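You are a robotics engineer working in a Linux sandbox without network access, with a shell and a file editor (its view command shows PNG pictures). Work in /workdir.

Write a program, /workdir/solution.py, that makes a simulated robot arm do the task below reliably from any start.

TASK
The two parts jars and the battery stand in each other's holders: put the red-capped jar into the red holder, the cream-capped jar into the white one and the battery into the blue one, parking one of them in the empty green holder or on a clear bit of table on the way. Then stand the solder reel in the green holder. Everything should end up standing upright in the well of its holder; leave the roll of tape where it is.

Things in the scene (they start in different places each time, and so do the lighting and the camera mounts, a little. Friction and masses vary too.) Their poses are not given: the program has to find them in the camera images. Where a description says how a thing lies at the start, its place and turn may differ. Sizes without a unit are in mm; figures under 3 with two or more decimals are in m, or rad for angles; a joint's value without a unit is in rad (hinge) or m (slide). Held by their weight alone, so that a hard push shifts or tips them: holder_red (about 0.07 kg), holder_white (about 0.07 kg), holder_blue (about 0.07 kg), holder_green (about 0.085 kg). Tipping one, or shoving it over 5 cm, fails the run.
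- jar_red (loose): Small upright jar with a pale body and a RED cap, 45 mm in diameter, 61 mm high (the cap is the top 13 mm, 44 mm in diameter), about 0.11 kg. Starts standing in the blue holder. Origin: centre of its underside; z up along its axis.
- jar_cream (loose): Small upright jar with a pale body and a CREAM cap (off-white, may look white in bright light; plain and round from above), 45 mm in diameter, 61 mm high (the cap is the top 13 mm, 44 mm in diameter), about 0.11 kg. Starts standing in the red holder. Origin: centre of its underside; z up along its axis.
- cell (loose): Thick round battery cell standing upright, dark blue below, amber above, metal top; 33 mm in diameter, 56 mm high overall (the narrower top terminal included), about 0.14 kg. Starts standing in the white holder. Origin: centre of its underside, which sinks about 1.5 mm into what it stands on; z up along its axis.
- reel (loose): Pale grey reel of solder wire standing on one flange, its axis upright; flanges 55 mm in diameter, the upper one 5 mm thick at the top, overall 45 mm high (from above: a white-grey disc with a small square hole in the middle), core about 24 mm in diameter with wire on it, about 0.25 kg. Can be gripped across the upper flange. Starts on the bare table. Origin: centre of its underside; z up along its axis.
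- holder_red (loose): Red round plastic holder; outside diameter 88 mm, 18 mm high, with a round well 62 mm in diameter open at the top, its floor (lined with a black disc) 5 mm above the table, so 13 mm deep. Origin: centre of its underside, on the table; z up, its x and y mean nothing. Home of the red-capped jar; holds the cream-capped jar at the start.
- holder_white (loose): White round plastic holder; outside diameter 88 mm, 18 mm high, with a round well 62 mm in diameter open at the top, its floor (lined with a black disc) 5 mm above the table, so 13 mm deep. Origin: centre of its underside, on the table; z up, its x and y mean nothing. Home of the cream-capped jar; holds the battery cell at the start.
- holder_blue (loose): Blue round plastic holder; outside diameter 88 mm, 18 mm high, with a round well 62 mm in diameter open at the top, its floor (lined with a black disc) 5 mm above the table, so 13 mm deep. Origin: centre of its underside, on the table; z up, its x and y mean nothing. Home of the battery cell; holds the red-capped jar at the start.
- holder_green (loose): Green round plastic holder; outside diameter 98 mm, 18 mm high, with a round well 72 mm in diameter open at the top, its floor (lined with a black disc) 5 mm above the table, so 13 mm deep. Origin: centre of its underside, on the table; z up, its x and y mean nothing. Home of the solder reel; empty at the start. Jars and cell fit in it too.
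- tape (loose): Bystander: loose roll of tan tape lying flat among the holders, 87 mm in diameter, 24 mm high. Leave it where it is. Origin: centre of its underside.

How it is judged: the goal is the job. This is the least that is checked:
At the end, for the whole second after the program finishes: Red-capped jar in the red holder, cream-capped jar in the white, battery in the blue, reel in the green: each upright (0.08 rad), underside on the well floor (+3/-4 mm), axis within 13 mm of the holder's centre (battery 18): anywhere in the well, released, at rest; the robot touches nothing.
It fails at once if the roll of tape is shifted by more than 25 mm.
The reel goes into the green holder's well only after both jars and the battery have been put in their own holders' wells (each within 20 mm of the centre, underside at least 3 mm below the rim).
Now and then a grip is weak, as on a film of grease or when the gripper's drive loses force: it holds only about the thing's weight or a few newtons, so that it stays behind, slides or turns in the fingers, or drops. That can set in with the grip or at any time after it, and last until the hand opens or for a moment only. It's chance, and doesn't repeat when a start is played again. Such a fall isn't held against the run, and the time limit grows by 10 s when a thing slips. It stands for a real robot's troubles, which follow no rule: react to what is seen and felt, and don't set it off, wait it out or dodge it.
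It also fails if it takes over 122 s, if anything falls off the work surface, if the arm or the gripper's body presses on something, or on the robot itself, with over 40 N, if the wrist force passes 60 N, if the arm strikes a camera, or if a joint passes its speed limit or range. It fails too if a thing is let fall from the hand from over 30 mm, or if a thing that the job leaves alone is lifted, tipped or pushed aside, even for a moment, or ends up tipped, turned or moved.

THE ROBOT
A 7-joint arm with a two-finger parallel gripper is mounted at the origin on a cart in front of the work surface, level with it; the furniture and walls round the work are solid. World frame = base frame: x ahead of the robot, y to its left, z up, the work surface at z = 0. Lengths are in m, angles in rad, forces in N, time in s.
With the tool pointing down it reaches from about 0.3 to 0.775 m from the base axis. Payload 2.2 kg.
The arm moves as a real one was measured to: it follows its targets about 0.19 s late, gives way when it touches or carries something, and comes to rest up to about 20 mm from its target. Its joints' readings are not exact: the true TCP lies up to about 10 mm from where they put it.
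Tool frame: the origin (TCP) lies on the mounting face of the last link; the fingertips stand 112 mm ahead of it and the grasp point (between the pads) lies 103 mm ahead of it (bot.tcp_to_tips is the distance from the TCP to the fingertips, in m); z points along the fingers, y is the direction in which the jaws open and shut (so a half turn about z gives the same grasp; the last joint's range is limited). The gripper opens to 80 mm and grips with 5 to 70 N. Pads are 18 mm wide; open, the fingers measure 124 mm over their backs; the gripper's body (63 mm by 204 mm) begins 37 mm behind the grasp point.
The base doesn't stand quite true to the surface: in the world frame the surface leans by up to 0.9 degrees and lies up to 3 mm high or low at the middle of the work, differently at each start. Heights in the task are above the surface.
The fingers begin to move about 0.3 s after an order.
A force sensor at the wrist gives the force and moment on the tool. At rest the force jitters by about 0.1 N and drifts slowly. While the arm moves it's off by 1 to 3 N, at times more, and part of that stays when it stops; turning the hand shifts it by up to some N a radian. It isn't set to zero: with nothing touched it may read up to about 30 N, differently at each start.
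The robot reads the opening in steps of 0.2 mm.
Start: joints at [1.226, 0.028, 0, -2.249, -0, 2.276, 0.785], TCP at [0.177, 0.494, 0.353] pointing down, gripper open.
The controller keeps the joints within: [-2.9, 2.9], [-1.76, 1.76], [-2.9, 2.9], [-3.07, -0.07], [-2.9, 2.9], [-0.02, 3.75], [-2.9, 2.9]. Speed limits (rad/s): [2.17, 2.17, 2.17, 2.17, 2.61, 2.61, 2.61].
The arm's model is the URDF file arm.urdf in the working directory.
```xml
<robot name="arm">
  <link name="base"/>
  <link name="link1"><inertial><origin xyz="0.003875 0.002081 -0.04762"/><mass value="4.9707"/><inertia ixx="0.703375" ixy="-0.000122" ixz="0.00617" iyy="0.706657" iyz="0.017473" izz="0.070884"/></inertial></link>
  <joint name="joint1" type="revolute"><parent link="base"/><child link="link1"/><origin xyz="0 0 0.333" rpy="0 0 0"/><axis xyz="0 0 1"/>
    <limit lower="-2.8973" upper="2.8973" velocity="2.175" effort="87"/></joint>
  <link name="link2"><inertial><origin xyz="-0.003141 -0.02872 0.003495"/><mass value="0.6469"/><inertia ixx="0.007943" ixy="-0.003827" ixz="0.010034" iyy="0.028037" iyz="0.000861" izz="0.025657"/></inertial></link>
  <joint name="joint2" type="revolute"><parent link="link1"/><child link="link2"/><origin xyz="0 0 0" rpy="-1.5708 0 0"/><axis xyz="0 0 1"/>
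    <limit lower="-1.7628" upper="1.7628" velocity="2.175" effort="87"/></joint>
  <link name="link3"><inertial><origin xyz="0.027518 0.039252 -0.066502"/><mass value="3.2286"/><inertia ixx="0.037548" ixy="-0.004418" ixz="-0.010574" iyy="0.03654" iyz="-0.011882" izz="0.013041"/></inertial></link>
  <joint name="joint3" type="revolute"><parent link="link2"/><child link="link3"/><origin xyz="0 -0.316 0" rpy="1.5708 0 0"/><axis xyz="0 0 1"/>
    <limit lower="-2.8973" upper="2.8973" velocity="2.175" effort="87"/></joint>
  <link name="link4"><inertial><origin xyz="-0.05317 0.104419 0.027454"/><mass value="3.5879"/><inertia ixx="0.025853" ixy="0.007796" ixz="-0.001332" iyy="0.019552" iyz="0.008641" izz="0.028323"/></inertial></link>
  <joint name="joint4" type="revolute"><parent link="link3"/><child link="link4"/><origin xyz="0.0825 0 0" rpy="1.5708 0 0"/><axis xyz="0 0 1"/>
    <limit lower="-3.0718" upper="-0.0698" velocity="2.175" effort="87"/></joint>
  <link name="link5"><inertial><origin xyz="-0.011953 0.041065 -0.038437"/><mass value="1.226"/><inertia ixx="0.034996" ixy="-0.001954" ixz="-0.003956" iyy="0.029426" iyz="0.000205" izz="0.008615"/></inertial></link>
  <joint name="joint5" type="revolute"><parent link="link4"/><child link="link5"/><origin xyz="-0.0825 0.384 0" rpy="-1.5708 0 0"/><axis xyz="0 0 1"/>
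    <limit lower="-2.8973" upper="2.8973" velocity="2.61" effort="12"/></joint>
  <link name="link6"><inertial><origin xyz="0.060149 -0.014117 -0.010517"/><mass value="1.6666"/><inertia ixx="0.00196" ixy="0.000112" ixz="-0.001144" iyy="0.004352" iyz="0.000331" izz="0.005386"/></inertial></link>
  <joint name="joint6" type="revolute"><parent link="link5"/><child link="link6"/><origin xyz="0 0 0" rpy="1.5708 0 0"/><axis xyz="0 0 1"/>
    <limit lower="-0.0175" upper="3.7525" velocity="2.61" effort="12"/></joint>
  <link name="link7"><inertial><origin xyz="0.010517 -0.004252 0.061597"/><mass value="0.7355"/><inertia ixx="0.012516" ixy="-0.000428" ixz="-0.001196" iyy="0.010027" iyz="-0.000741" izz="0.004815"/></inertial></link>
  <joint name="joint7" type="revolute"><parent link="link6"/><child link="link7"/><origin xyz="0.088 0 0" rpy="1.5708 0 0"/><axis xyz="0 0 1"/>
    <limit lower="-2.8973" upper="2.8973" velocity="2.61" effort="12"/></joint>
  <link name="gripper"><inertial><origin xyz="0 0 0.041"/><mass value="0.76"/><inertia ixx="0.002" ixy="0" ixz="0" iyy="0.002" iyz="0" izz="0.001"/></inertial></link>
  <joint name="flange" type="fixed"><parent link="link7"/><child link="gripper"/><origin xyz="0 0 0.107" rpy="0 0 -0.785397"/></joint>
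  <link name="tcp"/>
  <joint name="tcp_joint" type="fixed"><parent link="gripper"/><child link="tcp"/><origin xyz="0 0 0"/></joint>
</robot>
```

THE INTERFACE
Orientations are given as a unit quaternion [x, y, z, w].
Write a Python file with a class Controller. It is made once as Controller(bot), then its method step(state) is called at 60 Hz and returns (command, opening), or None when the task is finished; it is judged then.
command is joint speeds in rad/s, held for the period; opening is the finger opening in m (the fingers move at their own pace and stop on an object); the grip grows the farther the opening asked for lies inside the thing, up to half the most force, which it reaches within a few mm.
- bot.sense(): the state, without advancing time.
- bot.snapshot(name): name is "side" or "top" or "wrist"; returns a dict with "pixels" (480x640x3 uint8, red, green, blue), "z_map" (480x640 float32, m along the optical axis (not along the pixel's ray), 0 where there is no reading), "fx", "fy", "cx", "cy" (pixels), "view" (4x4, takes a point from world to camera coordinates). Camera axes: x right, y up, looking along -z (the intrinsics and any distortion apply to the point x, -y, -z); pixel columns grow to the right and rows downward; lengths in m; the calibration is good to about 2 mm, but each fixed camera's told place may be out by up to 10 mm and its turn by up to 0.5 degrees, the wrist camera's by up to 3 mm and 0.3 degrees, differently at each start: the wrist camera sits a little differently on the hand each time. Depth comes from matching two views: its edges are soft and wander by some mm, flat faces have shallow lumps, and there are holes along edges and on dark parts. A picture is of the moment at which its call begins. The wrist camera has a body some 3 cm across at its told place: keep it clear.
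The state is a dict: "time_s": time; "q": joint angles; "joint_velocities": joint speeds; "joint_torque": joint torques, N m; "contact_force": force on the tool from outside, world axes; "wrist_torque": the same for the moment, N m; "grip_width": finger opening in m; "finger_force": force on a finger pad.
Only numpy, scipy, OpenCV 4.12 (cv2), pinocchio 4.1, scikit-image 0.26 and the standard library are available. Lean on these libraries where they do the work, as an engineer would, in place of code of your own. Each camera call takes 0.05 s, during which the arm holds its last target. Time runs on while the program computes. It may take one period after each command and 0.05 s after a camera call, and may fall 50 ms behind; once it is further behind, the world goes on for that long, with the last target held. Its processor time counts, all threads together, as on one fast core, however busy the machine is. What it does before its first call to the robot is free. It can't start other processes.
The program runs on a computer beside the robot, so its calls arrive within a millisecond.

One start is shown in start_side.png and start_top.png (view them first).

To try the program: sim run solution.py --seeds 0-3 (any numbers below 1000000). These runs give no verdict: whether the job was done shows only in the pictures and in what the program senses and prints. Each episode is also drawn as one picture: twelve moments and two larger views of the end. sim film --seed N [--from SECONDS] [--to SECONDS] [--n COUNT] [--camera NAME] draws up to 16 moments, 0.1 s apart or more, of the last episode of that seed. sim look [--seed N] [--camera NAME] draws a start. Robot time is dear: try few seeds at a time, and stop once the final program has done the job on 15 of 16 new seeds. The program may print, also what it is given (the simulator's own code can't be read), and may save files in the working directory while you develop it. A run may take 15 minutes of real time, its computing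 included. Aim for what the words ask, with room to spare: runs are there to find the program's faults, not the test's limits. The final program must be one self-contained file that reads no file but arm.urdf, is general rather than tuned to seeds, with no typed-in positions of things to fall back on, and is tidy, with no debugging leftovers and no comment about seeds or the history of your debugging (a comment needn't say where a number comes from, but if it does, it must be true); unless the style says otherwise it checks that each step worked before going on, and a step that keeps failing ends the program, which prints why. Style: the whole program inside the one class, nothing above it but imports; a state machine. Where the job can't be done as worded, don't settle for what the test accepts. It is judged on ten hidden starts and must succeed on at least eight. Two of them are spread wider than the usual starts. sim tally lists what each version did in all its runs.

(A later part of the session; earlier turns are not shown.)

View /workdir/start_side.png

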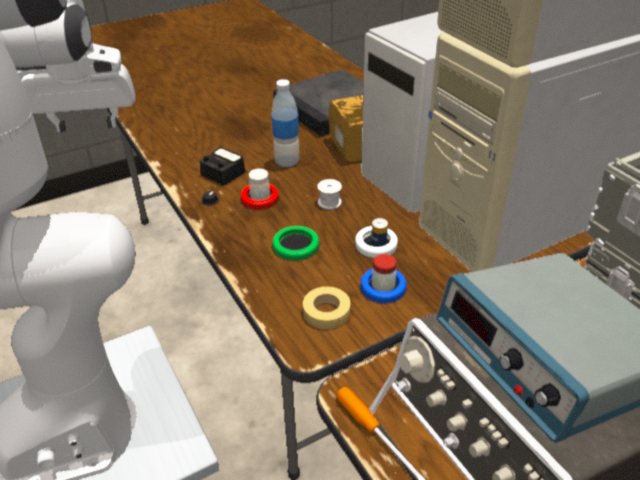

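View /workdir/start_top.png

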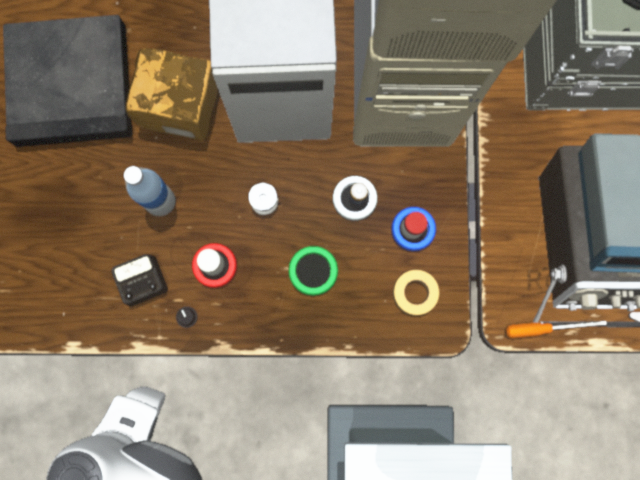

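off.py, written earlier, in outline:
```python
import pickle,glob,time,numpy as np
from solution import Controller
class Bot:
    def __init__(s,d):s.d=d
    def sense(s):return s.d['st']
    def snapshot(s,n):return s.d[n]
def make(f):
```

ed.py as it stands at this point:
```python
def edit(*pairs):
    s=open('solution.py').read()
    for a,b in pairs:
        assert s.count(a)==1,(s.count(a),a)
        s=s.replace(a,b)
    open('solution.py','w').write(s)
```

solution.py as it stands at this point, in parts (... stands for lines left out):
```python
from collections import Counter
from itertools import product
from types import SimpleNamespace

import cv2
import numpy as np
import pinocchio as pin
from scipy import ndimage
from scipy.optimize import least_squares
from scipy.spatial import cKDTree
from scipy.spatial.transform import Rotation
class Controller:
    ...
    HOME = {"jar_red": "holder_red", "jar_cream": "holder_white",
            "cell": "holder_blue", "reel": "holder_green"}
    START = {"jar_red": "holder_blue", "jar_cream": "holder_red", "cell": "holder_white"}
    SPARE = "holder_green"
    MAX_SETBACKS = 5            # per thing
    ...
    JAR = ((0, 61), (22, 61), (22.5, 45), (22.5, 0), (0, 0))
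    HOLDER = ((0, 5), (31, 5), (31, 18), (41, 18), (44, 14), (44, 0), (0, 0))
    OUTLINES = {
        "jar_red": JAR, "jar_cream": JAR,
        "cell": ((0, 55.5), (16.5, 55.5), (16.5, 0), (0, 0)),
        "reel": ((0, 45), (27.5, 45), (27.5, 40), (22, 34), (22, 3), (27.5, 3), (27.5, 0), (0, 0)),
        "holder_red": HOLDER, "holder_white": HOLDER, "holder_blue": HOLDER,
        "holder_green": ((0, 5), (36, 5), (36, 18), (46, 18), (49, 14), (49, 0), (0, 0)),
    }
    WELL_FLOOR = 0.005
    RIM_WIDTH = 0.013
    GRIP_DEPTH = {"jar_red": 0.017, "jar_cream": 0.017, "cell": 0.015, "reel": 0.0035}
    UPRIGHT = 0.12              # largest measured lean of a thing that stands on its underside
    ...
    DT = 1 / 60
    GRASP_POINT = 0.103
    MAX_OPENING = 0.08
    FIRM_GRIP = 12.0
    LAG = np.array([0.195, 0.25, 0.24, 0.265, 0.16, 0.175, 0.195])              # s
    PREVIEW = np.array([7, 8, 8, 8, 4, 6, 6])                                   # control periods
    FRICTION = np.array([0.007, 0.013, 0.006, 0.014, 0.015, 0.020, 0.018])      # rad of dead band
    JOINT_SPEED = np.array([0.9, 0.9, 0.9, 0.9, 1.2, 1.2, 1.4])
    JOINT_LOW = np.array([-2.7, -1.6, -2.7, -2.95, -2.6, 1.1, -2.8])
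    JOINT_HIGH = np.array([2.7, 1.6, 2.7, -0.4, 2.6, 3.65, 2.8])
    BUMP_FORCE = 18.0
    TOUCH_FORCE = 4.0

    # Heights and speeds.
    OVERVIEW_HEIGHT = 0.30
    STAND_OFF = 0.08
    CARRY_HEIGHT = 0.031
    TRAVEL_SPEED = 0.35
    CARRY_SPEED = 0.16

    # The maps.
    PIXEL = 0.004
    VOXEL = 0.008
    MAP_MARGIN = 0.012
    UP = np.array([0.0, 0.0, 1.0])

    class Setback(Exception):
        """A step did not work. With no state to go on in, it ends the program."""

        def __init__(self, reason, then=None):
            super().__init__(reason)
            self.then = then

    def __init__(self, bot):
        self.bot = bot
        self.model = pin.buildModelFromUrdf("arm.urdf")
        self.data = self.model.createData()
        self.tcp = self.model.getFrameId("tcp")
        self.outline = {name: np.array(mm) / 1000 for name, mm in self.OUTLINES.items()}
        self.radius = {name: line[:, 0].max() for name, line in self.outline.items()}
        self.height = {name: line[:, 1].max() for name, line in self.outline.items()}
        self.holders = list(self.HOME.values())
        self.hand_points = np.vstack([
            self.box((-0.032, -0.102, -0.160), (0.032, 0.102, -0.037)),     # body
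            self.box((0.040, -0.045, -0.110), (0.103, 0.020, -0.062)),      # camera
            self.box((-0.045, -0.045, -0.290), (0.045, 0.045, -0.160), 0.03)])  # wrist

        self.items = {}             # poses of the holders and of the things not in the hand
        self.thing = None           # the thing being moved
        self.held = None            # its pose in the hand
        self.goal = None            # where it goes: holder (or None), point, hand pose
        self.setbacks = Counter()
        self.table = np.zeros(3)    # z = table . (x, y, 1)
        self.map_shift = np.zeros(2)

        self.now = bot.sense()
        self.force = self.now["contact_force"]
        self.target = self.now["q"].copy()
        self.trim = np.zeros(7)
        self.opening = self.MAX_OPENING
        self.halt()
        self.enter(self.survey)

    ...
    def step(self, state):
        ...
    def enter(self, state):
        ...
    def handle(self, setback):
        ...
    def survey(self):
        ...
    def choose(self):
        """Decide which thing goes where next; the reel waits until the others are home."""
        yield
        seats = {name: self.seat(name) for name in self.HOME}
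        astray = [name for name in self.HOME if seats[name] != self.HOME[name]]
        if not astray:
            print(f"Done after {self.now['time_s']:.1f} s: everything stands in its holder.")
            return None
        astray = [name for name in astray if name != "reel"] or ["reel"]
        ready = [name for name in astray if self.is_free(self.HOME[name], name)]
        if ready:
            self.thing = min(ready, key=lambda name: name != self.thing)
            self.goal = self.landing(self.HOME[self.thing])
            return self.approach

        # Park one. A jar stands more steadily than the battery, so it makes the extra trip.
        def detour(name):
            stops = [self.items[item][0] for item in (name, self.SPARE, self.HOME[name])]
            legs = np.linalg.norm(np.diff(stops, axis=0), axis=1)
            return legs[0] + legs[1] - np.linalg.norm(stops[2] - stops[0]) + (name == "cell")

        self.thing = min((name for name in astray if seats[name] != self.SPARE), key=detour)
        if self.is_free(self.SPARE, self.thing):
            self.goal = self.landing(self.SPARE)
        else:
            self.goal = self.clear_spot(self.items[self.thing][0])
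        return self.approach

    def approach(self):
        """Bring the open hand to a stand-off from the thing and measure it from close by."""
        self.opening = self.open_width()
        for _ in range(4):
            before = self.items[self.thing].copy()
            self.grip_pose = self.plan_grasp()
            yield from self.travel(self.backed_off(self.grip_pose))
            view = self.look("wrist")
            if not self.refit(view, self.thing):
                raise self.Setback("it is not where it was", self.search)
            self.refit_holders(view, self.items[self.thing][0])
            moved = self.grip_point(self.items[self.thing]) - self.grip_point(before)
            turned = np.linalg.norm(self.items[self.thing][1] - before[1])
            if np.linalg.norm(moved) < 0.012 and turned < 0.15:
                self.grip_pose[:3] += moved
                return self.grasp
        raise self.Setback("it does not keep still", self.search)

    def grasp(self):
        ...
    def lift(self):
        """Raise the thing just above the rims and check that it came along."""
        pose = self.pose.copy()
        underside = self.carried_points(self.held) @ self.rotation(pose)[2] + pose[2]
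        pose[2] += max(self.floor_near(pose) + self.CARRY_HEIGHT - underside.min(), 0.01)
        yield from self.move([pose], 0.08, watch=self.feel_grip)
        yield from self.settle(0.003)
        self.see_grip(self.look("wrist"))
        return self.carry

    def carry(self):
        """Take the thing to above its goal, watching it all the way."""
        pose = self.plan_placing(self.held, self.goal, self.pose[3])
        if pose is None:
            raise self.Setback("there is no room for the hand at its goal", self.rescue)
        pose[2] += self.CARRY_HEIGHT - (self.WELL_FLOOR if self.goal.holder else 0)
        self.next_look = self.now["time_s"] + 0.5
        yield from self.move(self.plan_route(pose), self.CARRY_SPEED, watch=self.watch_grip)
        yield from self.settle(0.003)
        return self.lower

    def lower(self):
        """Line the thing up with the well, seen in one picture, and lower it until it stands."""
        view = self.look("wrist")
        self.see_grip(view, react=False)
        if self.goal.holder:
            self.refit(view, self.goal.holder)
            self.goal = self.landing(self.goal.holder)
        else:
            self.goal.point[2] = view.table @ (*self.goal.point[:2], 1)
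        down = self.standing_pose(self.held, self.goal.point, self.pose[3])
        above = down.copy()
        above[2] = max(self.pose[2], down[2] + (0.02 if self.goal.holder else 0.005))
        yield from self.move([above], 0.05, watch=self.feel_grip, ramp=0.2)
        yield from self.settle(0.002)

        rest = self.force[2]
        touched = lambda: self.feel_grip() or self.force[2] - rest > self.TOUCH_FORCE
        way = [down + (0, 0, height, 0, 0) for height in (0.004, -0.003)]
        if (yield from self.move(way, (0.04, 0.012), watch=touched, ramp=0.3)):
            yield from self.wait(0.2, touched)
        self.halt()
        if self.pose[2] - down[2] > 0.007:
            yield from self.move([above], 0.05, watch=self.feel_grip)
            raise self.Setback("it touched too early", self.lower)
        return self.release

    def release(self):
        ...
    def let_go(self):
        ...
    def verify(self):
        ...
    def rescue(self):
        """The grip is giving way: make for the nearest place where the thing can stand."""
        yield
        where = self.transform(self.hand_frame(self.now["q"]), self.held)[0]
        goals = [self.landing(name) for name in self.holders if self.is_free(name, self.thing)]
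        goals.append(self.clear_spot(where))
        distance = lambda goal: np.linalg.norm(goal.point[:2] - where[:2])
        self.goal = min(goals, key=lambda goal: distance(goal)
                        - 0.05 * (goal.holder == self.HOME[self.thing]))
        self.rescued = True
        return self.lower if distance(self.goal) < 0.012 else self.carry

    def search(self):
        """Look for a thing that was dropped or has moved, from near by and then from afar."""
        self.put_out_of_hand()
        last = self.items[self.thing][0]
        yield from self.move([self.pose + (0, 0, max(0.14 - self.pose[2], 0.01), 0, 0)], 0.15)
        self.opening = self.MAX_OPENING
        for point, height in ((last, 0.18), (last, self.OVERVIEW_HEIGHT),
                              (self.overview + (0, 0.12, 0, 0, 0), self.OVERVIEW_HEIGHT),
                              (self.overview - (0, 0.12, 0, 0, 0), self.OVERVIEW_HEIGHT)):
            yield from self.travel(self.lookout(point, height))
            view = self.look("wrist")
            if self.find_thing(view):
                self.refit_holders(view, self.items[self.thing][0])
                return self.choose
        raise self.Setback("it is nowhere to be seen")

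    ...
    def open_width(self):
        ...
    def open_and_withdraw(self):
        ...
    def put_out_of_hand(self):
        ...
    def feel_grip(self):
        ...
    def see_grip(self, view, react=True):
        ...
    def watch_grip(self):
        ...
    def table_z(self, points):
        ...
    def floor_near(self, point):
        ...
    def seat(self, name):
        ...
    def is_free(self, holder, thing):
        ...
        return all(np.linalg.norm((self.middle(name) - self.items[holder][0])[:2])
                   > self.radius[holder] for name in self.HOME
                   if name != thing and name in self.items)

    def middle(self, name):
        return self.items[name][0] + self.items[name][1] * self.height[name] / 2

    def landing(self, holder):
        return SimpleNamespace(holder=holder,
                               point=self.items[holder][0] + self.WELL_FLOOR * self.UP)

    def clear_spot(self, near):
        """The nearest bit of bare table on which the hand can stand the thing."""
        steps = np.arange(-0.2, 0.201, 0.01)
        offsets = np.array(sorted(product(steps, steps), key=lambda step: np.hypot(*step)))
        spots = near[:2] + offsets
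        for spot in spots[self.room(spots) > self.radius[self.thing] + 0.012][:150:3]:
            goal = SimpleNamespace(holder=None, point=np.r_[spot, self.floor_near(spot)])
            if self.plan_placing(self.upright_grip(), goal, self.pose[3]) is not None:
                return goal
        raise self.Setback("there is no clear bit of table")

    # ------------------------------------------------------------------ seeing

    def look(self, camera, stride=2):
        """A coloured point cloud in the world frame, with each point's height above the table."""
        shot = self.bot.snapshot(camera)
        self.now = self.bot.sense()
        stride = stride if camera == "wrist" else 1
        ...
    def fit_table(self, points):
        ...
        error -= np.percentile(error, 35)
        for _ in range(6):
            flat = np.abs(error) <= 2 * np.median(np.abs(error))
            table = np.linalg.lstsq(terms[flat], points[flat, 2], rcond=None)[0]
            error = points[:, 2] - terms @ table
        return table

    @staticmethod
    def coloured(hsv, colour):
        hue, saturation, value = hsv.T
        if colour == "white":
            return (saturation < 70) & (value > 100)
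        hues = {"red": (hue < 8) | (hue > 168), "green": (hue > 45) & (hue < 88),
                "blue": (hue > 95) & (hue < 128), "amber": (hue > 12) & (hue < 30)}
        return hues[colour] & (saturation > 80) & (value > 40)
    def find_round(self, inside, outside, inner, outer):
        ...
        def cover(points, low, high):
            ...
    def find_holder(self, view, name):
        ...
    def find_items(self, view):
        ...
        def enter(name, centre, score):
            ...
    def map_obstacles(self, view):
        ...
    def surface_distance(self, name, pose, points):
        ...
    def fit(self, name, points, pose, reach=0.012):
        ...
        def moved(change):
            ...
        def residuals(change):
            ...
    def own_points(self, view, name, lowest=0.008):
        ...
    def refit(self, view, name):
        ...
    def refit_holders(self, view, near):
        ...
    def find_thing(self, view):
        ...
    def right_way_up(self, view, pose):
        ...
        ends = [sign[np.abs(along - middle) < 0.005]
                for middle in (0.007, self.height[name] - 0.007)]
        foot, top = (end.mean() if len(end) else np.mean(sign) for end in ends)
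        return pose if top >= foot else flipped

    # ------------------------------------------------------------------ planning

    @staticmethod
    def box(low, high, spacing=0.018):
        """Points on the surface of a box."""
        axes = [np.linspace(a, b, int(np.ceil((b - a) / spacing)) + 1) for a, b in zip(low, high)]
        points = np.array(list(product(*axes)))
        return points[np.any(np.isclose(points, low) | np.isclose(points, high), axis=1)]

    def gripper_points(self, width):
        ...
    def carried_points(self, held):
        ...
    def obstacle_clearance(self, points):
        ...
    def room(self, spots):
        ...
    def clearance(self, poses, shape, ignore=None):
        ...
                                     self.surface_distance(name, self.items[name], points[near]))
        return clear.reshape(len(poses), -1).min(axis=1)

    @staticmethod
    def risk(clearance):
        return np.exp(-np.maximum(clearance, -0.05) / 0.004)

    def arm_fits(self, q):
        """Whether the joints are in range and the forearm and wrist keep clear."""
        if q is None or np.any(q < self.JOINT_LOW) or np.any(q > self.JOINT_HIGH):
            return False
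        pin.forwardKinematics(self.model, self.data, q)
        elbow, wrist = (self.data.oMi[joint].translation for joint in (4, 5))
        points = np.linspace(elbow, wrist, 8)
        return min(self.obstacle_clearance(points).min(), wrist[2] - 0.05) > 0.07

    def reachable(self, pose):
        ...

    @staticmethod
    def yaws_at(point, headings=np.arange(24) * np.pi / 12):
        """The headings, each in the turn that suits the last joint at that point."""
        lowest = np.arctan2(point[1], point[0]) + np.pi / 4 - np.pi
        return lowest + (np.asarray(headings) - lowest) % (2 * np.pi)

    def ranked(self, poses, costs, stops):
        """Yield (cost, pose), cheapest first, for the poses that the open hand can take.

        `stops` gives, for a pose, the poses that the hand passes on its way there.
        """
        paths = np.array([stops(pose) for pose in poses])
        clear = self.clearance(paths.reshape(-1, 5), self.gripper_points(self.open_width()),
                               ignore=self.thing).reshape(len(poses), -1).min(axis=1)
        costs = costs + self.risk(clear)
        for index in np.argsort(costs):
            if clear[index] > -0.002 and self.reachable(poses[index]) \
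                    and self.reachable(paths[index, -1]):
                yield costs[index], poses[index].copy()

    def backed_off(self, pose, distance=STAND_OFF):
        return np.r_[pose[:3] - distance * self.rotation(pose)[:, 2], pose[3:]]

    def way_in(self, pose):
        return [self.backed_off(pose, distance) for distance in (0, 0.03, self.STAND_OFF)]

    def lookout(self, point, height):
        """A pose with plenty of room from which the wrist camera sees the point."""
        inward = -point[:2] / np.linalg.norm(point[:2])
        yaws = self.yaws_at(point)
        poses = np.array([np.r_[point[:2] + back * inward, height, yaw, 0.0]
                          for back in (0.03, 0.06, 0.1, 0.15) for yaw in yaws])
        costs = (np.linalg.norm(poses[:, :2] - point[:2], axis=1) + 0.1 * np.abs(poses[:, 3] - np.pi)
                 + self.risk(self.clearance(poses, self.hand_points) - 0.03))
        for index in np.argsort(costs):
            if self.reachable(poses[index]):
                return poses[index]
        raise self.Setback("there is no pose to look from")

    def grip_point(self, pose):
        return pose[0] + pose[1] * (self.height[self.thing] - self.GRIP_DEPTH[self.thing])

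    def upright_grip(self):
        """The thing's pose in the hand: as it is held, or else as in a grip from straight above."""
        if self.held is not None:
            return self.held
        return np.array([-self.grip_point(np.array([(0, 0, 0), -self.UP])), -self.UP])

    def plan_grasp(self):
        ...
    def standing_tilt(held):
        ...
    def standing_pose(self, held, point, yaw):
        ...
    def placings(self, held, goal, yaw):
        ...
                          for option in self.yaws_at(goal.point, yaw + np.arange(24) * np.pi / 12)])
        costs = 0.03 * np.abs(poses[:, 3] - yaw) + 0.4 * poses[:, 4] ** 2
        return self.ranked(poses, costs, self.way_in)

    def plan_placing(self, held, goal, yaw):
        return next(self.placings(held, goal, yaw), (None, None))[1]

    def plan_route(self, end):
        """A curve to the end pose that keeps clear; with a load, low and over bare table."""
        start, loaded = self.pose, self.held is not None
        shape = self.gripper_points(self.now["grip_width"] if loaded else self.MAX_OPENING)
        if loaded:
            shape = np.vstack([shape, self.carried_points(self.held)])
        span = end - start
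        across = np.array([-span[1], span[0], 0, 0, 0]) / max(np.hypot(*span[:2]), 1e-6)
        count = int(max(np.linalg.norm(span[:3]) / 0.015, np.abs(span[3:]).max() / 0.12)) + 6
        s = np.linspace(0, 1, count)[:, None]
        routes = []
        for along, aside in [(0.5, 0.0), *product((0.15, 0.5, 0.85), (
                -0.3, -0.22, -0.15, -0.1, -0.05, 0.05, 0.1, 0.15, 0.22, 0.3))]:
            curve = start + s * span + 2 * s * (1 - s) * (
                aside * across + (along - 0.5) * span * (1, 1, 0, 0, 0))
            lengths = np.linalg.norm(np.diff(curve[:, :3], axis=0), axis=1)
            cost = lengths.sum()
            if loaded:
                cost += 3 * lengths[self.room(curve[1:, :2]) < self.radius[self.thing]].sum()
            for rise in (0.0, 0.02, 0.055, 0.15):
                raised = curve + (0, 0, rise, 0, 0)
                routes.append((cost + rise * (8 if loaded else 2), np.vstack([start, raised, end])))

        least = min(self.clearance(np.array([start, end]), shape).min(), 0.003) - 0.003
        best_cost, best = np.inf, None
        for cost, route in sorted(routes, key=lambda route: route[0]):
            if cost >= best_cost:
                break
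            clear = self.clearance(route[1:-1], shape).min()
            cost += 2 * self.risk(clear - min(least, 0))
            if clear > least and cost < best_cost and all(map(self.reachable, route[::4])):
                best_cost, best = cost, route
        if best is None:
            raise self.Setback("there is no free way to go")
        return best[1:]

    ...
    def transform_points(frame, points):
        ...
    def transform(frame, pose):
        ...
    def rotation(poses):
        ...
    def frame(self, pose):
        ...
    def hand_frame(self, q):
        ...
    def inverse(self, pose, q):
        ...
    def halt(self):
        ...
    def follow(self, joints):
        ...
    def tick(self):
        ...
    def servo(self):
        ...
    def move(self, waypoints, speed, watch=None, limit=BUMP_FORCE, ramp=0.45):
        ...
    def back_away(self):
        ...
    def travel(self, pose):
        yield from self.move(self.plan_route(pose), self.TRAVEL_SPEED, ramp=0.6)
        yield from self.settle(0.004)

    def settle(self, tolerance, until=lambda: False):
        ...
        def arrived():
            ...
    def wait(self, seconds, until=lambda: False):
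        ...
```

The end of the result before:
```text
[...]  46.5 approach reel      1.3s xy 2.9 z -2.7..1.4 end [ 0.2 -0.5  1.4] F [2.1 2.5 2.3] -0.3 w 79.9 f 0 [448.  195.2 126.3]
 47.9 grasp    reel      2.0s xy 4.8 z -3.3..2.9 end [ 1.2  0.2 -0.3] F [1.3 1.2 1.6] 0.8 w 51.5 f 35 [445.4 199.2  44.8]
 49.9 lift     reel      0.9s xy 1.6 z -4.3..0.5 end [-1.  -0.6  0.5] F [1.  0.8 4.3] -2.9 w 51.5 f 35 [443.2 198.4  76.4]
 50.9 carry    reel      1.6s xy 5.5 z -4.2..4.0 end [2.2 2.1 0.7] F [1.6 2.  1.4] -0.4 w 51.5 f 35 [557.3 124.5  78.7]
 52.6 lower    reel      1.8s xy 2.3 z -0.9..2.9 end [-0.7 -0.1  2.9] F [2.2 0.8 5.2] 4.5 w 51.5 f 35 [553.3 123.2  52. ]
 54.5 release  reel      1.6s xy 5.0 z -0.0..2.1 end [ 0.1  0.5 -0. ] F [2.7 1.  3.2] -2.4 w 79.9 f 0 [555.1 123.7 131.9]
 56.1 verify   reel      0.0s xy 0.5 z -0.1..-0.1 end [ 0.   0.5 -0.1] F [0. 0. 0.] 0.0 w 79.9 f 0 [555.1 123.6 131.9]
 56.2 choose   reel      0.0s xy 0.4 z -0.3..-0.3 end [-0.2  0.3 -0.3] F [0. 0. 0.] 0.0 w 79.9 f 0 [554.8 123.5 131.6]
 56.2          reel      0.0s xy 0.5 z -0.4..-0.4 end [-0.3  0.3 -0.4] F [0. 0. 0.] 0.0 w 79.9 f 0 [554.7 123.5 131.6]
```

```bash
cd /workdir; cat > stress.py <<'E'
from off import *
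import sys,collections
mode=sys.argv[1];rng=np.random.default_rng(int(sys.argv[2]))
c,b=make('d/start_52345.pkl');c.table=np.zeros(3)
def layout(wide):
    c.items={};c.thing=None
    for n in c.holders+['reel']:
        while 1:
            p=rng.uniform((.38,-.03),(.69,.5)) if wide else rng.uniform((.41,0),(.65,.44))
            if np.hypot(*p)<.75 and c.room(p[None])[0]>c.radius[n]+.012:break
        c.items[n]=np.array([[*p,0],c.UP])
    for n,h in c.START.items():c.items[n]=c.items[h]+[[0,0,.005],[0,0,0]]
def go(way):
    g=c.move(way,.2);next(g);next(g);g.close();c.q=c.joints[-1]
    c.follow(np.array([c.q,c.q]))
def cycle():
    c.grip_pose=c.plan_grasp();G=c.grip_pose
    c.now['grip_width']=.08;go(c.plan_route(c.backed_off(G)));go([G])
    c.held=c.transform(np.linalg.inv(c.frame(G)),c.items.pop(c.thing));c.now['grip_width']=2*c.radius[c.thing]
    g=c.lift();next(g);next(g);g.close();c.q=c.joints[-1]
    P=c.plan_placing(c.held,c.goal,c.pose[3]);D=P.copy();P[2]+=.026
    r=c.plan_route(P);rise=r[:,2].max()-max(P[2],c.pose[2]);go(r);go([D])
    c.items[c.thing]=c.transform(c.frame(D),c.held);c.held=None;go([c.backed_off(D)])
    return G,D,rise
res=collections.Counter();rises=[];T=[]
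for k in range(int(sys.argv[3])):
    layout(mode=='wide');c.held=None;c.now=dict(b.d['st']);c.halt()
    try:
        go(c.plan_route(c.lookout(np.mean([p[0] for p in c.items.values()],0),.3)))
        if mode=='wide':
            for i in range(5):
                g=c.choose();next(g);next(g,None);t=time.process_time();G,D,rise=cycle();T.append(time.process_time()-t);rises.append(round(rise,2));res['tilt%.1f'%G[4]]+=1
        else:
            c.thing=['jar_red','cell'][k%2];c.goal=c.landing(c.START[c.thing]);r=c.radius[c.thing]
            while 1:
                p=rng.uniform((.41,0),(.65,.44))
                if c.room(p[None])[0]>.035:break
            a=rng.uniform(0,6.28);A=np.array([np.cos(a),np.sin(a),0]);c.items[c.thing]=np.array([np.r_[p,r]-A*.03,A])
            t=time.process_time();G,D,rise=cycle();T.append(time.process_time()-t);res['pick%.1f'%G[4]]+=1
        res['ok']+=1
    except c.Setback as e:
        import traceback
        res[str(e)]+=1;print(k,c.thing,e,[f.name for f in traceback.extract_tb(e.__traceback__)][1:],c.items.get(c.thing,np.zeros(1)).ravel().round(2),c.goal.point.round(2),c.pose.round(2))
print(res,collections.Counter(rises),np.mean(T),np.max(T))
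E
export OMP_NUM_THREADS=1; python stress.py wide 0 80 > w.txt 2>&1 & python stress.py lying 0 80 > l.txt 2>&1; wait; cat w.txt l.txt
```

```text
Traceback (most recent call last):
  File "/workdir/stress.py", line 32, in <module>
    g=c.choose();next(g);next(g,None);t=time.process_time();G,D,rise=cycle();T.append(time.process_time()-t);rises.append(round(rise,2));res['tilt%.1f'%G[4]]+=1
                                                                     ~~~~~^^
  File "/workdir/stress.py", line 20, in cycle
    g=c.lift();next(g);next(g);g.close();c.q=c.joints[-1]
                       ~~~~^^^
  File "/workdir/solution.py", line 245, in lift
    yield from self.move([pose], 0.08, watch=self.feel_grip)
  File "/workdir/solution.py", line 966, in move
    if watch and watch():
                 ~~~~~^^
  File "/workdir/solution.py", line 357, in feel_grip
    if self.now["grip_width"] < self.closed_width - 0.006:
                                ^^^^^^^^^^^^^^^^^
AttributeError: 'Controller' object has no attribute 'closed_width'. Did you mean: 'open_width'?
Traceback (most recent call last):
  File "/workdir/stress.py", line 39, in <module>
    t=time.process_time();G,D,rise=cycle();T.append(time.process_time()-t);res['pick%.1f'%G[4]]+=1
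                                   ~~~~~^^
  File "/workdir/stress.py", line 20, in cycle
    g=c.lift();next(g);next(g);g.close();c.q=c.joints[-1]
                       ~~~~^^^
  File "/workdir/solution.py", line 245, in lift
    yield from self.move([pose], 0.08, watch=self.feel_grip)
  File "/workdir/solution.py", line 966, in move
    if watch and watch():
                 ~~~~~^^
  File "/workdir/solution.py", line 357, in feel_grip
    if self.now["grip_width"] < self.closed_width - 0.006:
                                ^^^^^^^^^^^^^^^^^
AttributeError: 'Controller' object has no attribute 'closed_width'. Did you mean: 'open_width'?
```

```bash
cd /workdir; sed -i 's/c.table=np.zeros(3)$/c.table=np.zeros(3);c.closed_width=0/' stress.py; export OMP_NUM_THREADS=1; python stress.py wide 0 80 > w.txt 2>&1 & python stress.py lying 0 80 > l.txt 2>&1; wait; cat w.txt l.txt
```

```text
62 reel there is no room to grip it and stand it up ['cycle', 'plan_grasp'] [0.69 0.19 0.   0.   0.   1.  ] [0.51 0.25 0.  ] [ 0.58  0.17  0.13  3.14 -0.  ]
Counter({'tilt0.0': 367, 'ok': 79, 'tilt0.2': 30, 'tilt0.4': 2, 'there is no room to grip it and stand it up': 1}) Counter({np.float64(0.0): 393, np.float64(0.02): 5, np.float64(0.05): 1}) 0.061864608832080184 0.18058748999999974
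1 cell there is no room to grip it and stand it up ['cycle', 'plan_grasp'] [0.61 0.14 0.02 0.79 0.62 0.  ] [0.62 0.41 0.  ] [0.49 0.26 0.3  3.14 0.  ]
3 cell there is no room to grip it and stand it up ['cycle', 'plan_grasp'] [0.54 0.08 0.02 0.05 1.   0.  ] [0.54 0.19 0.  ] [0.49 0.22 0.3  3.14 0.  ]
4 jar_red there is no room to grip it and stand it up ['cycle', 'plan_grasp'] [ 0.43  0.26  0.02 -0.15  0.99  0.  ] [0.64 0.16 0.  ] [0.5  0.22 0.3  3.14 0.  ]
5 cell there is no room to grip it and stand it up ['cycle', 'plan_grasp'] [ 0.58  0.3   0.02  0.97 -0.26  0.  ] [0.44 0.38 0.  ] [0.48 0.26 0.3  3.14 0.  ]
6 jar_red there is no room to grip it and stand it up ['cycle', 'plan_grasp'] [ 0.5   0.11  0.02 -0.47 -0.88  0.  ] [0.5 0.4 0. ] [0.5  0.28 0.3  3.14 0.  ]
8 jar_red there is no room to grip it and stand it up ['cycle', 'plan_grasp'] [ 0.59  0.17  0.02  0.29 -0.96  0.  ] [0.43 0.37 0.  ] [0.52 0.3  0.3  3.14 0.  ]
9 cell there is no room to grip it and stand it up ['cycle', 'plan_grasp'] [ 0.52  0.07  0.02  0.91 -0.41  0.  ] [0.41 0.33 0.  ] [0.49 0.24 0.3  3.14 0.  ]
10 jar_red there is no room to grip it and stand it up ['cycle', 'plan_grasp'] [ 0.56  0.09  0.02 -0.15 -0.99  0.  ] [0.42 0.31 0.  ] [0.52 0.26 0.3  3.14 0.  ]
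14 jar_red the way is out of the arm's reach ['cycle', 'go', 'move'] [0.] [0.46 0.41 0.  ] [ 0.54  0.09  0.06 -1.4   0.45]
15 cell there is no room to grip it and stand it up ['cycle', 'plan_grasp'] [ 0.57  0.39  0.02 -0.76  0.65  0.  ] [0.56 0.18 0.  ] [0.48 0.24 0.3  3.14 0.  ]
16 jar_red the way is out of the arm's reach ['cycle', 'go', 'move'] [0.] [0.6  0.27 0.  ] [0.56 0.09 0.06 0.42 0.15]
19 cell there is no room to grip it and stand it up ['cycle', 'plan_grasp'] [ 0.57  0.08  0.02 -0.49 -0.87  0.  ] [0.47 0.29 0.  ] [0.46 0.19 0.3  3.14 0.  ]
20 jar_red there is no room to grip it and stand it up ['cycle', 'plan_grasp'] [ 0.58  0.22  0.02  0.71 -0.7   0.  ] [0.44 0.33 0.  ] [0.45 0.22 0.3  3.14 0.  ]
21 cell there is no room to grip it and stand it up ['cycle', 'plan_grasp'] [0.41 0.26 0.02 0.19 0.98 0.  ] [0.45 0.14 0.  ] [0.46 0.21 0.3  3.14 0.  ]
22 jar_red there is no room to grip it and stand it up ['cycle', 'plan_grasp'] [ 0.66  0.38  0.02 -0.25  0.97  0.  ] [0.58 0.21 0.  ] [0.51 0.2  0.3  3.14 0.  ]
24 jar_red there is no room to grip it and stand it up ['cycle', 'plan_grasp'] [0.6  0.36 0.02 0.15 0.99 0.  ] [0.5  0.14 0.  ] [0.5  0.2  0.3  3.14 0.  ]
25 cell there is no room to grip it and stand it up ['cycle', 'plan_grasp'] [ 0.42  0.25  0.02 -0.31  0.95  0.  ] [0.55 0.08 0.  ] [0.5  0.18 0.3  3.14 0.  ]
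29 cell there is no room to grip it and stand it up ['cycle', 'plan_grasp'] [ 0.4   0.27  0.02  0.62 -0.78  0.  ] [0.41 0.07 0.  ] [0.49 0.2  0.3  3.14 0.  ]
31 cell there is no room to grip it and stand it up ['cycle', 'plan_grasp'] [ 0.48  0.18  0.02  0.45 -0.89  0.  ] [0.61 0.18 0.  ] [0.51 0.21 0.3  3.14 0.  ]
33 cell there is no room to grip it and stand it up ['cycle', 'plan_grasp'] [ 0.57  0.46  0.02  0.04 -1.    0.  ] [0.51 0.05 0.  ] [0.5  0.21 0.3  3.14 0.  ]
35 cell the way is out of the arm's reach ['cycle', 'go', 'move'] [0.] [0.6  0.41 0.  ] [ 0.54  0.09  0.05 -1.87  0.45]
36 jar_red there is no room to grip it and stand it up ['cycle', 'plan_grasp'] [ 0.62  0.17  0.02  0.55 -0.84  0.  ] [0.54 0.29 0.  ] [0.49 0.16 0.3  3.14 0.  ]
37 cell there is no free way to go ['cycle', 'plan_route'] [0.] [0.47 0.22 0.  ] [0.54 0.33 0.05 3.37 0.45]
40 jar_red there is no room to grip it and stand it up ['cycle', 'plan_grasp'] [ 0.6   0.11  0.02  1.   -0.04  0.  ] [0.64 0.38 0.  ] [0.51 0.25 0.3  3.14 0.  ]
43 cell there is no room to grip it and stand it up ['cycle', 'plan_grasp'] [0.6  0.34 0.02 0.86 0.51 0.  ] [0.45 0.14 0.  ] [0.48 0.18 0.3  3.14 0.  ]
45 cell there is no room to grip it and stand it up ['cycle', 'plan_grasp'] [0.5  0.01 0.02 0.36 0.93 0.  ] [0.55 0.35 0.  ] [0.47 0.17 0.3  3.14 0.  ]
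46 jar_red there is no room to grip it and stand it up ['cycle', 'plan_grasp'] [ 0.6   0.19  0.02  0.89 -0.46  0.  ] [0.47 0.34 0.  ] [0.46 0.16 0.3  3.14 0.  ]
47 cell there is no room to grip it and stand it up ['cycle', 'plan_grasp'] [0.64 0.28 0.02 0.32 0.95 0.  ] [0.49 0.12 0.  ] [0.51 0.24 0.3  3.14 0.  ]
48 jar_red there is no room to grip it and stand it up ['cycle', 'plan_grasp'] [ 0.59  0.12  0.02 -0.94  0.35  0.  ] [0.53 0.05 0.  ] [0.48 0.17 0.3  3.14 0.  ]
49 cell there is no room to grip it and stand it up ['cycle', 'plan_grasp'] [ 0.62  0.42  0.02  0.11 -0.99  0.  ] [0.55 0.23 0.  ] [0.48 0.21 0.3  3.14 0.  ]
50 jar_red the way is out of the arm's reach ['cycle', 'go', 'move'] [0.] [0.5  0.12 0.  ] [ 0.55  0.01  0.06 -0.32  0.15]
51 cell there is no room to grip it and stand it up ['cycle', 'plan_grasp'] [ 0.49  0.12  0.02  1.   -0.03  0.  ] [0.56 0.3  0.  ] [0.48 0.22 0.3  3.14 0.  ]
52 jar_red there is no room to grip it and stand it up ['cycle', 'plan_grasp'] [ 0.51  0.26  0.02 -0.48  0.88  0.  ] [0.59 0.29 0.  ] [0.52 0.22 0.3  3.14 0.  ]
54 jar_red there is no room to grip it and stand it up ['cycle', 'plan_grasp'] [0.51 0.19 0.02 0.01 1.   0.  ] [0.56 0.42 0.  ] [0.5  0.29 0.3  3.14 0.  ]
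55 cell there is no room to grip it and stand it up ['cycle', 'plan_grasp'] [ 0.54  0.4   0.02 -0.44 -0.9   0.  ] [0.59 0.12 0.  ] [0.48 0.17 0.3  3.14 0.  ]
57 cell there is no room to grip it and stand it up ['cycle', 'plan_grasp'] [ 0.44  0.1   0.02 -0.88 -0.47  0.  ] [0.42 0.37 0.  ] [0.5  0.27 0.3  3.14 0.  ]
58 jar_red there is no room to grip it and stand it up ['cycle', 'plan_grasp'] [0.41 0.43 0.02 0.99 0.14 0.  ] [0.61 0.33 0.  ] [0.5  0.18 0.3  3.14 0.  ]
60 jar_red there is no free way to go ['cycle', 'plan_route'] [0.] [0.55 0.16 0.  ] [ 0.42  0.17  0.06  4.13 -0.9 ]
61 cell there is no room to grip it and stand it up ['cycle', 'plan_grasp'] [ 0.58  0.26  0.02 -0.96 -0.26  0.  ] [0.58 0.16 0.  ] [0.48 0.24 0.3  3.14 0.  ]
62 jar_red there is no room to grip it and stand it up ['cycle', 'plan_grasp'] [0.6  0.11 0.02 0.88 0.47 0.  ] [0.49 0.01 0.  ] [0.47 0.17 0.3  3.14 0.  ]
64 jar_red there is no room to grip it and stand it up ['cycle', 'plan_grasp'] [ 0.65  0.4   0.02 -0.99  0.1   0.  ] [0.49 0.14 0.  ] [0.49 0.18 0.3  3.14 0.  ]
65 cell there is no room to grip it and stand it up ['cycle', 'plan_grasp'] [0.44 0.26 0.02 0.22 0.98 0.  ] [0.52 0.29 0.  ] [0.5  0.2  0.3  3.14 0.  ]
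66 jar_red there is no room to grip it and stand it up ['cycle', 'plan_grasp'] [0.59 0.2  0.02 0.85 0.53 0.  ] [0.47 0.31 0.  ] [0.46 0.24 0.3  3.14 0.  ]
67 cell there is no room to grip it and stand it up ['cycle', 'plan_grasp'] [0.44 0.27 0.02 0.12 0.99 0.  ] [0.43 0.21 0.  ] [0.49 0.24 0.3  3.14 0.  ]
68 jar_red there is no room to grip it and stand it up ['cycle', 'plan_grasp'] [0.58 0.26 0.02 0.47 0.89 0.  ] [0.42 0.18 0.  ] [0.46 0.19 0.3  3.14 0.  ]
70 jar_red there is no room to grip it and stand it up ['cycle', 'plan_grasp'] [0.48 0.38 0.02 0.63 0.78 0.  ] [0.46 0.24 0.  ] [0.46 0.16 0.3  3.14 0.  ]
71 cell there is no room to grip it and stand it up ['cycle', 'plan_grasp'] [ 0.53  0.15  0.02 -0.67 -0.74  0.  ] [0.46 0.43 0.  ] [0.51 0.21 0.3  3.14 0.  ]
73 cell the way is out of the arm's reach ['cycle', 'go', 'move'] [0.] [0.46 0.1  0.  ] [ 0.58  0.11  0.05 -1.    0.15]
78 jar_red there is no room to grip it and stand it up ['cycle', 'plan_grasp'] [ 0.55  0.44  0.02  0.9  -0.45  0.  ] [0.42 0.02 0.  ] [0.48 0.19 0.3  3.14 0.  ]
79 cell there is no room to grip it and stand it up ['cycle', 'plan_grasp'] [ 0.54  0.23  0.02 -0.72 -0.69  0.  ] [0.42 0.24 0.  ] [0.49 0.17 0.3  3.14 0.  ]
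Counter({'there is no room to grip it and stand it up': 43, 'ok': 30, 'pick0.6': 6, 'pick0.3': 6, 'pick-0.8': 6, "the way is out of the arm's reach": 5, 'pick0.4': 5, 'pick0.1': 3, 'there is no free way to go': 2, 'pick0.8': 2, 'pick-0.9': 1, 'pick-1.1': 1}) Counter() 0.28087913699999995 0.4279861349999994
```

```bash
cd /workdir; python - <<'E'
from ed import edit
import re
s=open('solution.py').read()
def between(a,b):
    i=s.index(a);return s[i:s.index(b,i)]
edit(
(between("    def upright_grip(self):","    def plan_route("),'''    def plan_grasp(self, pose, goal):
        """The best grip on the thing from which it can also be set down at the goal, or None."""
        point, axis = self.grip_point(pose), pose[1]
        if axis[2] > np.cos(self.UPRIGHT):
            grips = [np.r_[point, yaw, tilt] for yaw in self.yaws_at(point)
                     for tilt in (0.0, 0.2, 0.4, 0.6)]
        else:
            heading = np.arctan2(axis[1], axis[0])
            grips = [np.r_[point + raised * self.UP, yaw, tilt]
                     for yaw in self.yaws_at(point, (heading, heading + np.pi))
                     for tilt in np.arange(-7, 8) * 0.15 for raised in (0.002, 0.007)]
        grips = np.array(grips)
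        costs = 0.03 * np.abs(grips[:, 3] - self.pose[3]) + 0.4 * np.abs(grips[:, 4])
        placing_costs = {}
        best_cost, best = np.inf, None
        for cost, grip in self.ranked(grips, costs):
            if cost >= best_cost:
                break
            held = self.transform(np.linalg.inv(self.frame(grip)), pose)
            tilt = round(self.standing_tilt(held), 1)
            if tilt not in placing_costs:
                placing_costs[tilt] = next(self.placings(held, goal, grip[3]), (np.inf,))[0]
            if cost + placing_costs[tilt] < best_cost:
                best_cost, best = cost + placing_costs[tilt], grip
        return best

    def plan_stopover(self):
        """A goal on the table for a thing that can't be taken to its holder in one go.

        If the hand has no room to stand a fallen thing up, it is first laid down where it has.
        """
        pose = self.items[self.thing]
        spots = self.clear_spots(pose[0], self.height[self.thing] / 2 + 0.015)
        for spot in spots[:4]:
            if self.plan_grasp(pose, spot) is not None:
                return spot
        spots.sort(key=lambda spot: -self.room(spot.point[None, :2])[0])
        for spot, turn in product(spots[:6], (0, 0.5, -0.5, 1.0, -1.0)):
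            heading = np.arctan2(-spot.point[1], -spot.point[0]) + turn
            axis = np.array([np.cos(heading), np.sin(heading), 0.0])
            foot = spot.point - axis * self.height[self.thing] / 2
            laid = np.array([foot + self.radius[self.thing] * self.UP, axis])
            goal = self.Goal(foot, heading=heading)
            if self.plan_grasp(laid, spot) is not None and self.plan_grasp(pose, goal) is not None:
                return goal
        raise self.Setback("there is no room to grip it and stand it up")

    @staticmethod
    def standing_tilt(held):
        return np.arctan2(-held[1, 0], -held[1, 2])

    def placing_pose(self, held, goal, yaw):
        """The hand pose in which the held thing rests at the goal."""
        tilt, foot = self.standing_tilt(held), goal.point
        if goal.heading is not None:
            yaw = self.yaws_at(foot, goal.heading + np.pi * (tilt > 0))
            tilt -= np.copysign(np.pi / 2, tilt)
            foot = foot + self.radius[self.thing] * self.UP
        pose = np.array([0, 0, 0, yaw, tilt])
        pose[:3] = foot - self.rotation(pose) @ held[0]
        return pose

    def placings(self, held, goal, yaw):
        turns = np.arange(24 if goal.heading is None else 1) * np.pi / 12
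        poses = np.array([self.placing_pose(held, goal, option)
                          for option in self.yaws_at(goal.point, yaw + turns)])
        return self.ranked(poses, 0.03 * np.abs(poses[:, 3] - yaw) + 0.4 * poses[:, 4] ** 2)

    def plan_carry(self, goal):
        """A route that brings the held thing to carrying height above the goal, or None."""
        for _, pose in islice(self.placings(self.held, goal, self.pose[3]), 4):
            pose[2] += self.CARRY_HEIGHT - (self.WELL_FLOOR if goal.holder else 0)
            route = self.plan_route(pose)
            if route is not None:
                return route
        return None

'''),
("from itertools import product","from dataclasses import dataclass\nfrom itertools import islice, product"),
('''    class Setback(Exception):''','''    @dataclass
    class Goal:
        """Where a thing is to go: into a holder or on the table, standing or else lying."""
        point: np.ndarray
        holder: str | None = None
        heading: float | None = None    # which way it points, if it is to lie

    class Setback(Exception):'''),
("        self.goal = None            # where it goes: holder (or None), point, hand pose\n","        self.goal = None            # where it goes\n"),
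(between("    def landing(self","    # ------------------------------------------------------------------ seeing"),'''    def landing(self, holder):
        return self.Goal(self.items[holder][0] + self.WELL_FLOOR * self.UP, holder)

    def clear_spots(self, near, radius):
        """Goals on bare table with that much room round them, the nearest first."""
        steps = np.arange(-30, 31) * 0.01
        spots = near[:2] + sorted(product(steps, steps), key=lambda step: np.hypot(*step))
        spots = spots[(self.room(spots) > radius) & (np.linalg.norm(spots, axis=1) < 0.7)]
        goals = []
        while len(spots):
            goals.append(self.Goal(np.r_[spots[0], self.floor_near(spots[0])]))
            spots = spots[np.linalg.norm(spots - spots[0], axis=1) > 0.045]
        return goals

'''),
("""            self.goal = self.clear_spot(self.items[self.thing][0])
""","""            self.goal = self.plan_stopover()
"""),
("""            self.grip_pose = self.plan_grasp()
""","""            self.grip_pose = self.plan_grasp(before, self.goal)
            if self.grip_pose is None:
                self.goal = self.plan_stopover()
                self.grip_pose = self.plan_grasp(before, self.goal)
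"""),
(between("        pose = self.plan_placing(self.held, self.goal","        yield from self.settle(0.003)\n        return self.lower"),
'''        route = self.plan_carry(self.goal)
        if route is None:
            raise self.Setback("there is no way to its goal", self.rescue)
        self.next_look = self.now["time_s"] + 0.5
        yield from self.move(route, self.CARRY_SPEED, watch=self.watch_grip, ramp=0.6)
'''),
("self.standing_pose(self.held, self.goal.point, self.pose[3])","self.placing_pose(self.held, self.goal, self.pose[3])"),
(between("        goals = [self.landing(name) for","    def search"),'''        self.rescued = True
        distance = lambda goal: np.linalg.norm(goal.point[:2] - where[:2])
        goals = [self.landing(name) for name in self.holders if self.is_free(name, self.thing)]
        goals += self.clear_spots(where, self.radius[self.thing] + 0.012)
        goals.sort(key=lambda goal: distance(goal) - 0.05 * (goal.holder == self.HOME[self.thing]))
        for goal in goals[:12]:
            self.goal = goal
            if distance(goal) < 0.012 and abs(self.standing_tilt(self.held) - self.pose[4]) < 0.15:
                return self.lower
            if self.plan_carry(goal) is not None:
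                return self.carry
        raise self.Setback("there is nowhere to set it down")

'''),
(between("    def ranked(self","    def backed_off"),'''    def ranked(self, poses, costs):
        """Yield (cost, pose), cheapest first, for the poses the open hand can reach and leave."""
        paths = np.array([[self.backed_off(pose, distance)
                           for distance in (0, 0.03, self.STAND_OFF)] for pose in poses])
        clear = self.clearance(paths.reshape(-1, 5), self.gripper_points(self.open_width()),
                               ignore=self.thing).reshape(len(poses), -1).min(axis=1)
        costs = costs + self.risk(clear)
        for index in np.argsort(costs):
            if clear[index] > -0.002 and all(map(self.reachable, paths[index, ::2])):
                yield costs[index], poses[index].copy()

'''),
(between("    def way_in(","    def lookout"),""),
("""            if clear > least and cost < best_cost and all(map(self.reachable, route[::4])):
                best_cost, best = cost, route
        if best is None:
            raise self.Setback("there is no free way to go")
        return best[1:]
""","""            if clear > least and cost < best_cost and self.arm_follows(route[1:]):
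                best_cost, best = cost, route[1:]
        return best
"""),
('''to the end pose that keeps clear; with a load, low and over bare table."""''','''to the end pose that keeps clear, or None; loaded, low and over bare table."""'''),
('''    @staticmethod
    def yaws_at(''','''    def arm_follows(self, route):
        q = self.joints[-1]
        for pose in route:
            q = self.inverse(pose, q)
            if not self.arm_fits(q, slack=0.05):
                return False
        return True

    @staticmethod
    def yaws_at('''),
('''    def arm_fits(self, q):''','''    def arm_fits(self, q, slack=0.0):'''),
("np.any(q < self.JOINT_LOW) or np.any(q > self.JOINT_HIGH):","np.any(q < self.JOINT_LOW - slack) or np.any(q > self.JOINT_HIGH + slack):"),
("""        yield from self.move(self.plan_route(pose), self.TRAVEL_SPEED, ramp=0.6)
""","""        route = self.plan_route(pose)
        if route is None:
            raise self.Setback("there is no free way to go")
        yield from self.move(route, self.TRAVEL_SPEED, ramp=0.6)
"""),
("CARRY_SPEED = 0.16","CARRY_SPEED = 0.15"),
)
s=open('stress.py').read()
s=s.replace("c.grip_pose=c.plan_grasp();G=c.grip_pose","""G=c.plan_grasp(c.items[c.thing],c.goal)
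    if G is None:c.goal=c.plan_stopover();G=c.plan_grasp(c.items[c.thing],c.goal)""")
s=s.replace("def go(way):\n","def go(way):\n    if way is None:raise c.Setback('no route')\n")
s=s.replace(s[s.index("    P=c.plan_placing"):s.index("    c.items[c.thing]=c.transform(c.frame(D)")],"""    r=c.plan_carry(c.goal)
    if r is None:
        res['rescue']+=1;c.now['q']=c.q;g=c.rescue();next(g);next(g,None);r=c.plan_carry(c.goal)
    rise=r[:,2].max()-max(r[-1,2],c.pose[2]);go(r);D=c.placing_pose(c.held,c.goal,c.pose[3]);go([D])
""")
s=s.replace("""            t=time.process_time();G,D,rise=cycle();T.append(time.process_time()-t);res['pick%.1f'%G[4]]+=1""","""            for i in range(5):
                c.goal=c.landing(c.START[c.thing])
                t=time.process_time();G,D,rise=cycle();T.append(time.process_time()-t)
                if c.goal.holder:break
            res['n%d'%(i+1)]+=1""")
open('stress.py','w').write(s)
E
export OMP_NUM_THREADS=1; python stress.py wide 0 80 > w.txt 2>&1 & python stress.py lying 0 80 > l.txt 2>&1; wait; cat w.txt l.txt
```

```text
62 reel there is no room to grip it and stand it up ['cycle', 'plan_stopover'] [0.69 0.19 0.   0.   0.   1.  ] [0.51 0.25 0.  ] [ 0.58  0.17  0.13  3.14 -0.  ]
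Counter({'tilt0.0': 367, 'ok': 79, 'tilt0.2': 30, 'tilt0.4': 2, 'there is no room to grip it and stand it up': 1}) Counter({np.float64(0.0): 393, np.float64(0.02): 5, np.float64(0.05): 1}) 0.08015042831328333 0.23129992899999952
3 cell there is no room to grip it and stand it up ['cycle', 'plan_stopover'] [0.54 0.08 0.02 0.05 1.   0.  ] [0.54 0.19 0.  ] [0.49 0.22 0.3  3.14 0.  ]
5 cell the way is out of the arm's reach ['cycle', 'go', 'move'] [0.] [0.44 0.38 0.  ] [0.46 0.01 0.05 3.17 0.45]
6 jar_red there is no room to grip it and stand it up ['cycle', 'plan_stopover'] [ 0.5   0.11  0.02 -0.47 -0.88  0.  ] [0.5 0.4 0. ] [0.5  0.28 0.3  3.14 0.  ]
10 jar_red there is no room to grip it and stand it up ['cycle', 'plan_stopover'] [ 0.56  0.09  0.02 -0.15 -0.99  0.  ] [0.42 0.31 0.  ] [0.52 0.26 0.3  3.14 0.  ]
15 cell there is no room to grip it and stand it up ['cycle', 'plan_stopover'] [ 0.57  0.39  0.02 -0.76  0.65  0.  ] [0.56 0.18 0.  ] [0.48 0.24 0.3  3.14 0.  ]
16 jar_red the way is out of the arm's reach ['cycle', 'go', 'move'] [0.] [0.6  0.27 0.  ] [0.56 0.09 0.06 0.42 0.15]
19 cell there is no room to grip it and stand it up ['cycle', 'plan_stopover'] [ 0.57  0.08  0.02 -0.49 -0.87  0.  ] [0.47 0.29 0.  ] [0.46 0.19 0.3  3.14 0.  ]
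20 jar_red the way is out of the arm's reach ['cycle', 'go', 'move'] [0.] [0.44 0.33 0.  ] [ 0.49 -0.01  0.06  3.12  0.45]
22 jar_red there is no room to grip it and stand it up ['cycle', 'plan_stopover'] [ 0.66  0.38  0.02 -0.25  0.97  0.  ] [0.58 0.21 0.  ] [0.51 0.2  0.3  3.14 0.  ]
29 cell there is no room to grip it and stand it up ['cycle', 'plan_stopover'] [ 0.4   0.27  0.02  0.62 -0.78  0.  ] [0.41 0.07 0.  ] [0.49 0.2  0.3  3.14 0.  ]
36 jar_red there is nowhere to set it down ['cycle', 'rescue'] [0.] [ 0.56 -0.02  0.  ] [0.64 0.13 0.06 2.15 0.  ]
37 cell the way is out of the arm's reach ['cycle', 'go', 'move'] [0.] [0.56 0.3  0.  ] [0.54 0.33 0.05 3.37 0.45]
40 jar_red there is no room to grip it and stand it up ['cycle', 'plan_stopover'] [ 0.6   0.11  0.02  1.   -0.04  0.  ] [0.64 0.38 0.  ] [0.51 0.25 0.3  3.14 0.  ]
47 cell there is no room to grip it and stand it up ['cycle', 'plan_stopover'] [0.64 0.28 0.02 0.32 0.95 0.  ] [0.49 0.12 0.  ] [0.51 0.24 0.3  3.14 0.  ]
49 cell there is no room to grip it and stand it up ['cycle', 'plan_stopover'] [ 0.62  0.42  0.02  0.11 -0.99  0.  ] [0.55 0.23 0.  ] [0.48 0.21 0.3  3.14 0.  ]
62 jar_red there is no room to grip it and stand it up ['cycle', 'plan_stopover'] [0.6  0.11 0.02 0.88 0.47 0.  ] [0.49 0.01 0.  ] [0.47 0.17 0.3  3.14 0.  ]
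64 jar_red there is no room to grip it and stand it up ['cycle', 'plan_stopover'] [ 0.65  0.4   0.02 -0.99  0.1   0.  ] [0.49 0.14 0.  ] [0.49 0.18 0.3  3.14 0.  ]
65 cell there is no room to grip it and stand it up ['cycle', 'plan_stopover'] [0.44 0.26 0.02 0.22 0.98 0.  ] [0.52 0.29 0.  ] [0.5  0.2  0.3  3.14 0.  ]
67 cell there is no room to grip it and stand it up ['cycle', 'plan_stopover'] [0.44 0.27 0.02 0.12 0.99 0.  ] [0.43 0.21 0.  ] [0.49 0.24 0.3  3.14 0.  ]
78 jar_red there is no room to grip it and stand it up ['cycle', 'plan_stopover'] [ 0.55  0.44  0.02  0.9  -0.45  0.  ] [0.42 0.02 0.  ] [0.48 0.19 0.3  3.14 0.  ]
Counter({'ok': 60, 'n1': 35, 'n2': 22, 'there is no room to grip it and stand it up': 15, "the way is out of the arm's reach": 4, 'n3': 3, 'rescue': 2, 'there is nowhere to set it down': 1}) Counter() 0.605969556555555 4.457578965
```

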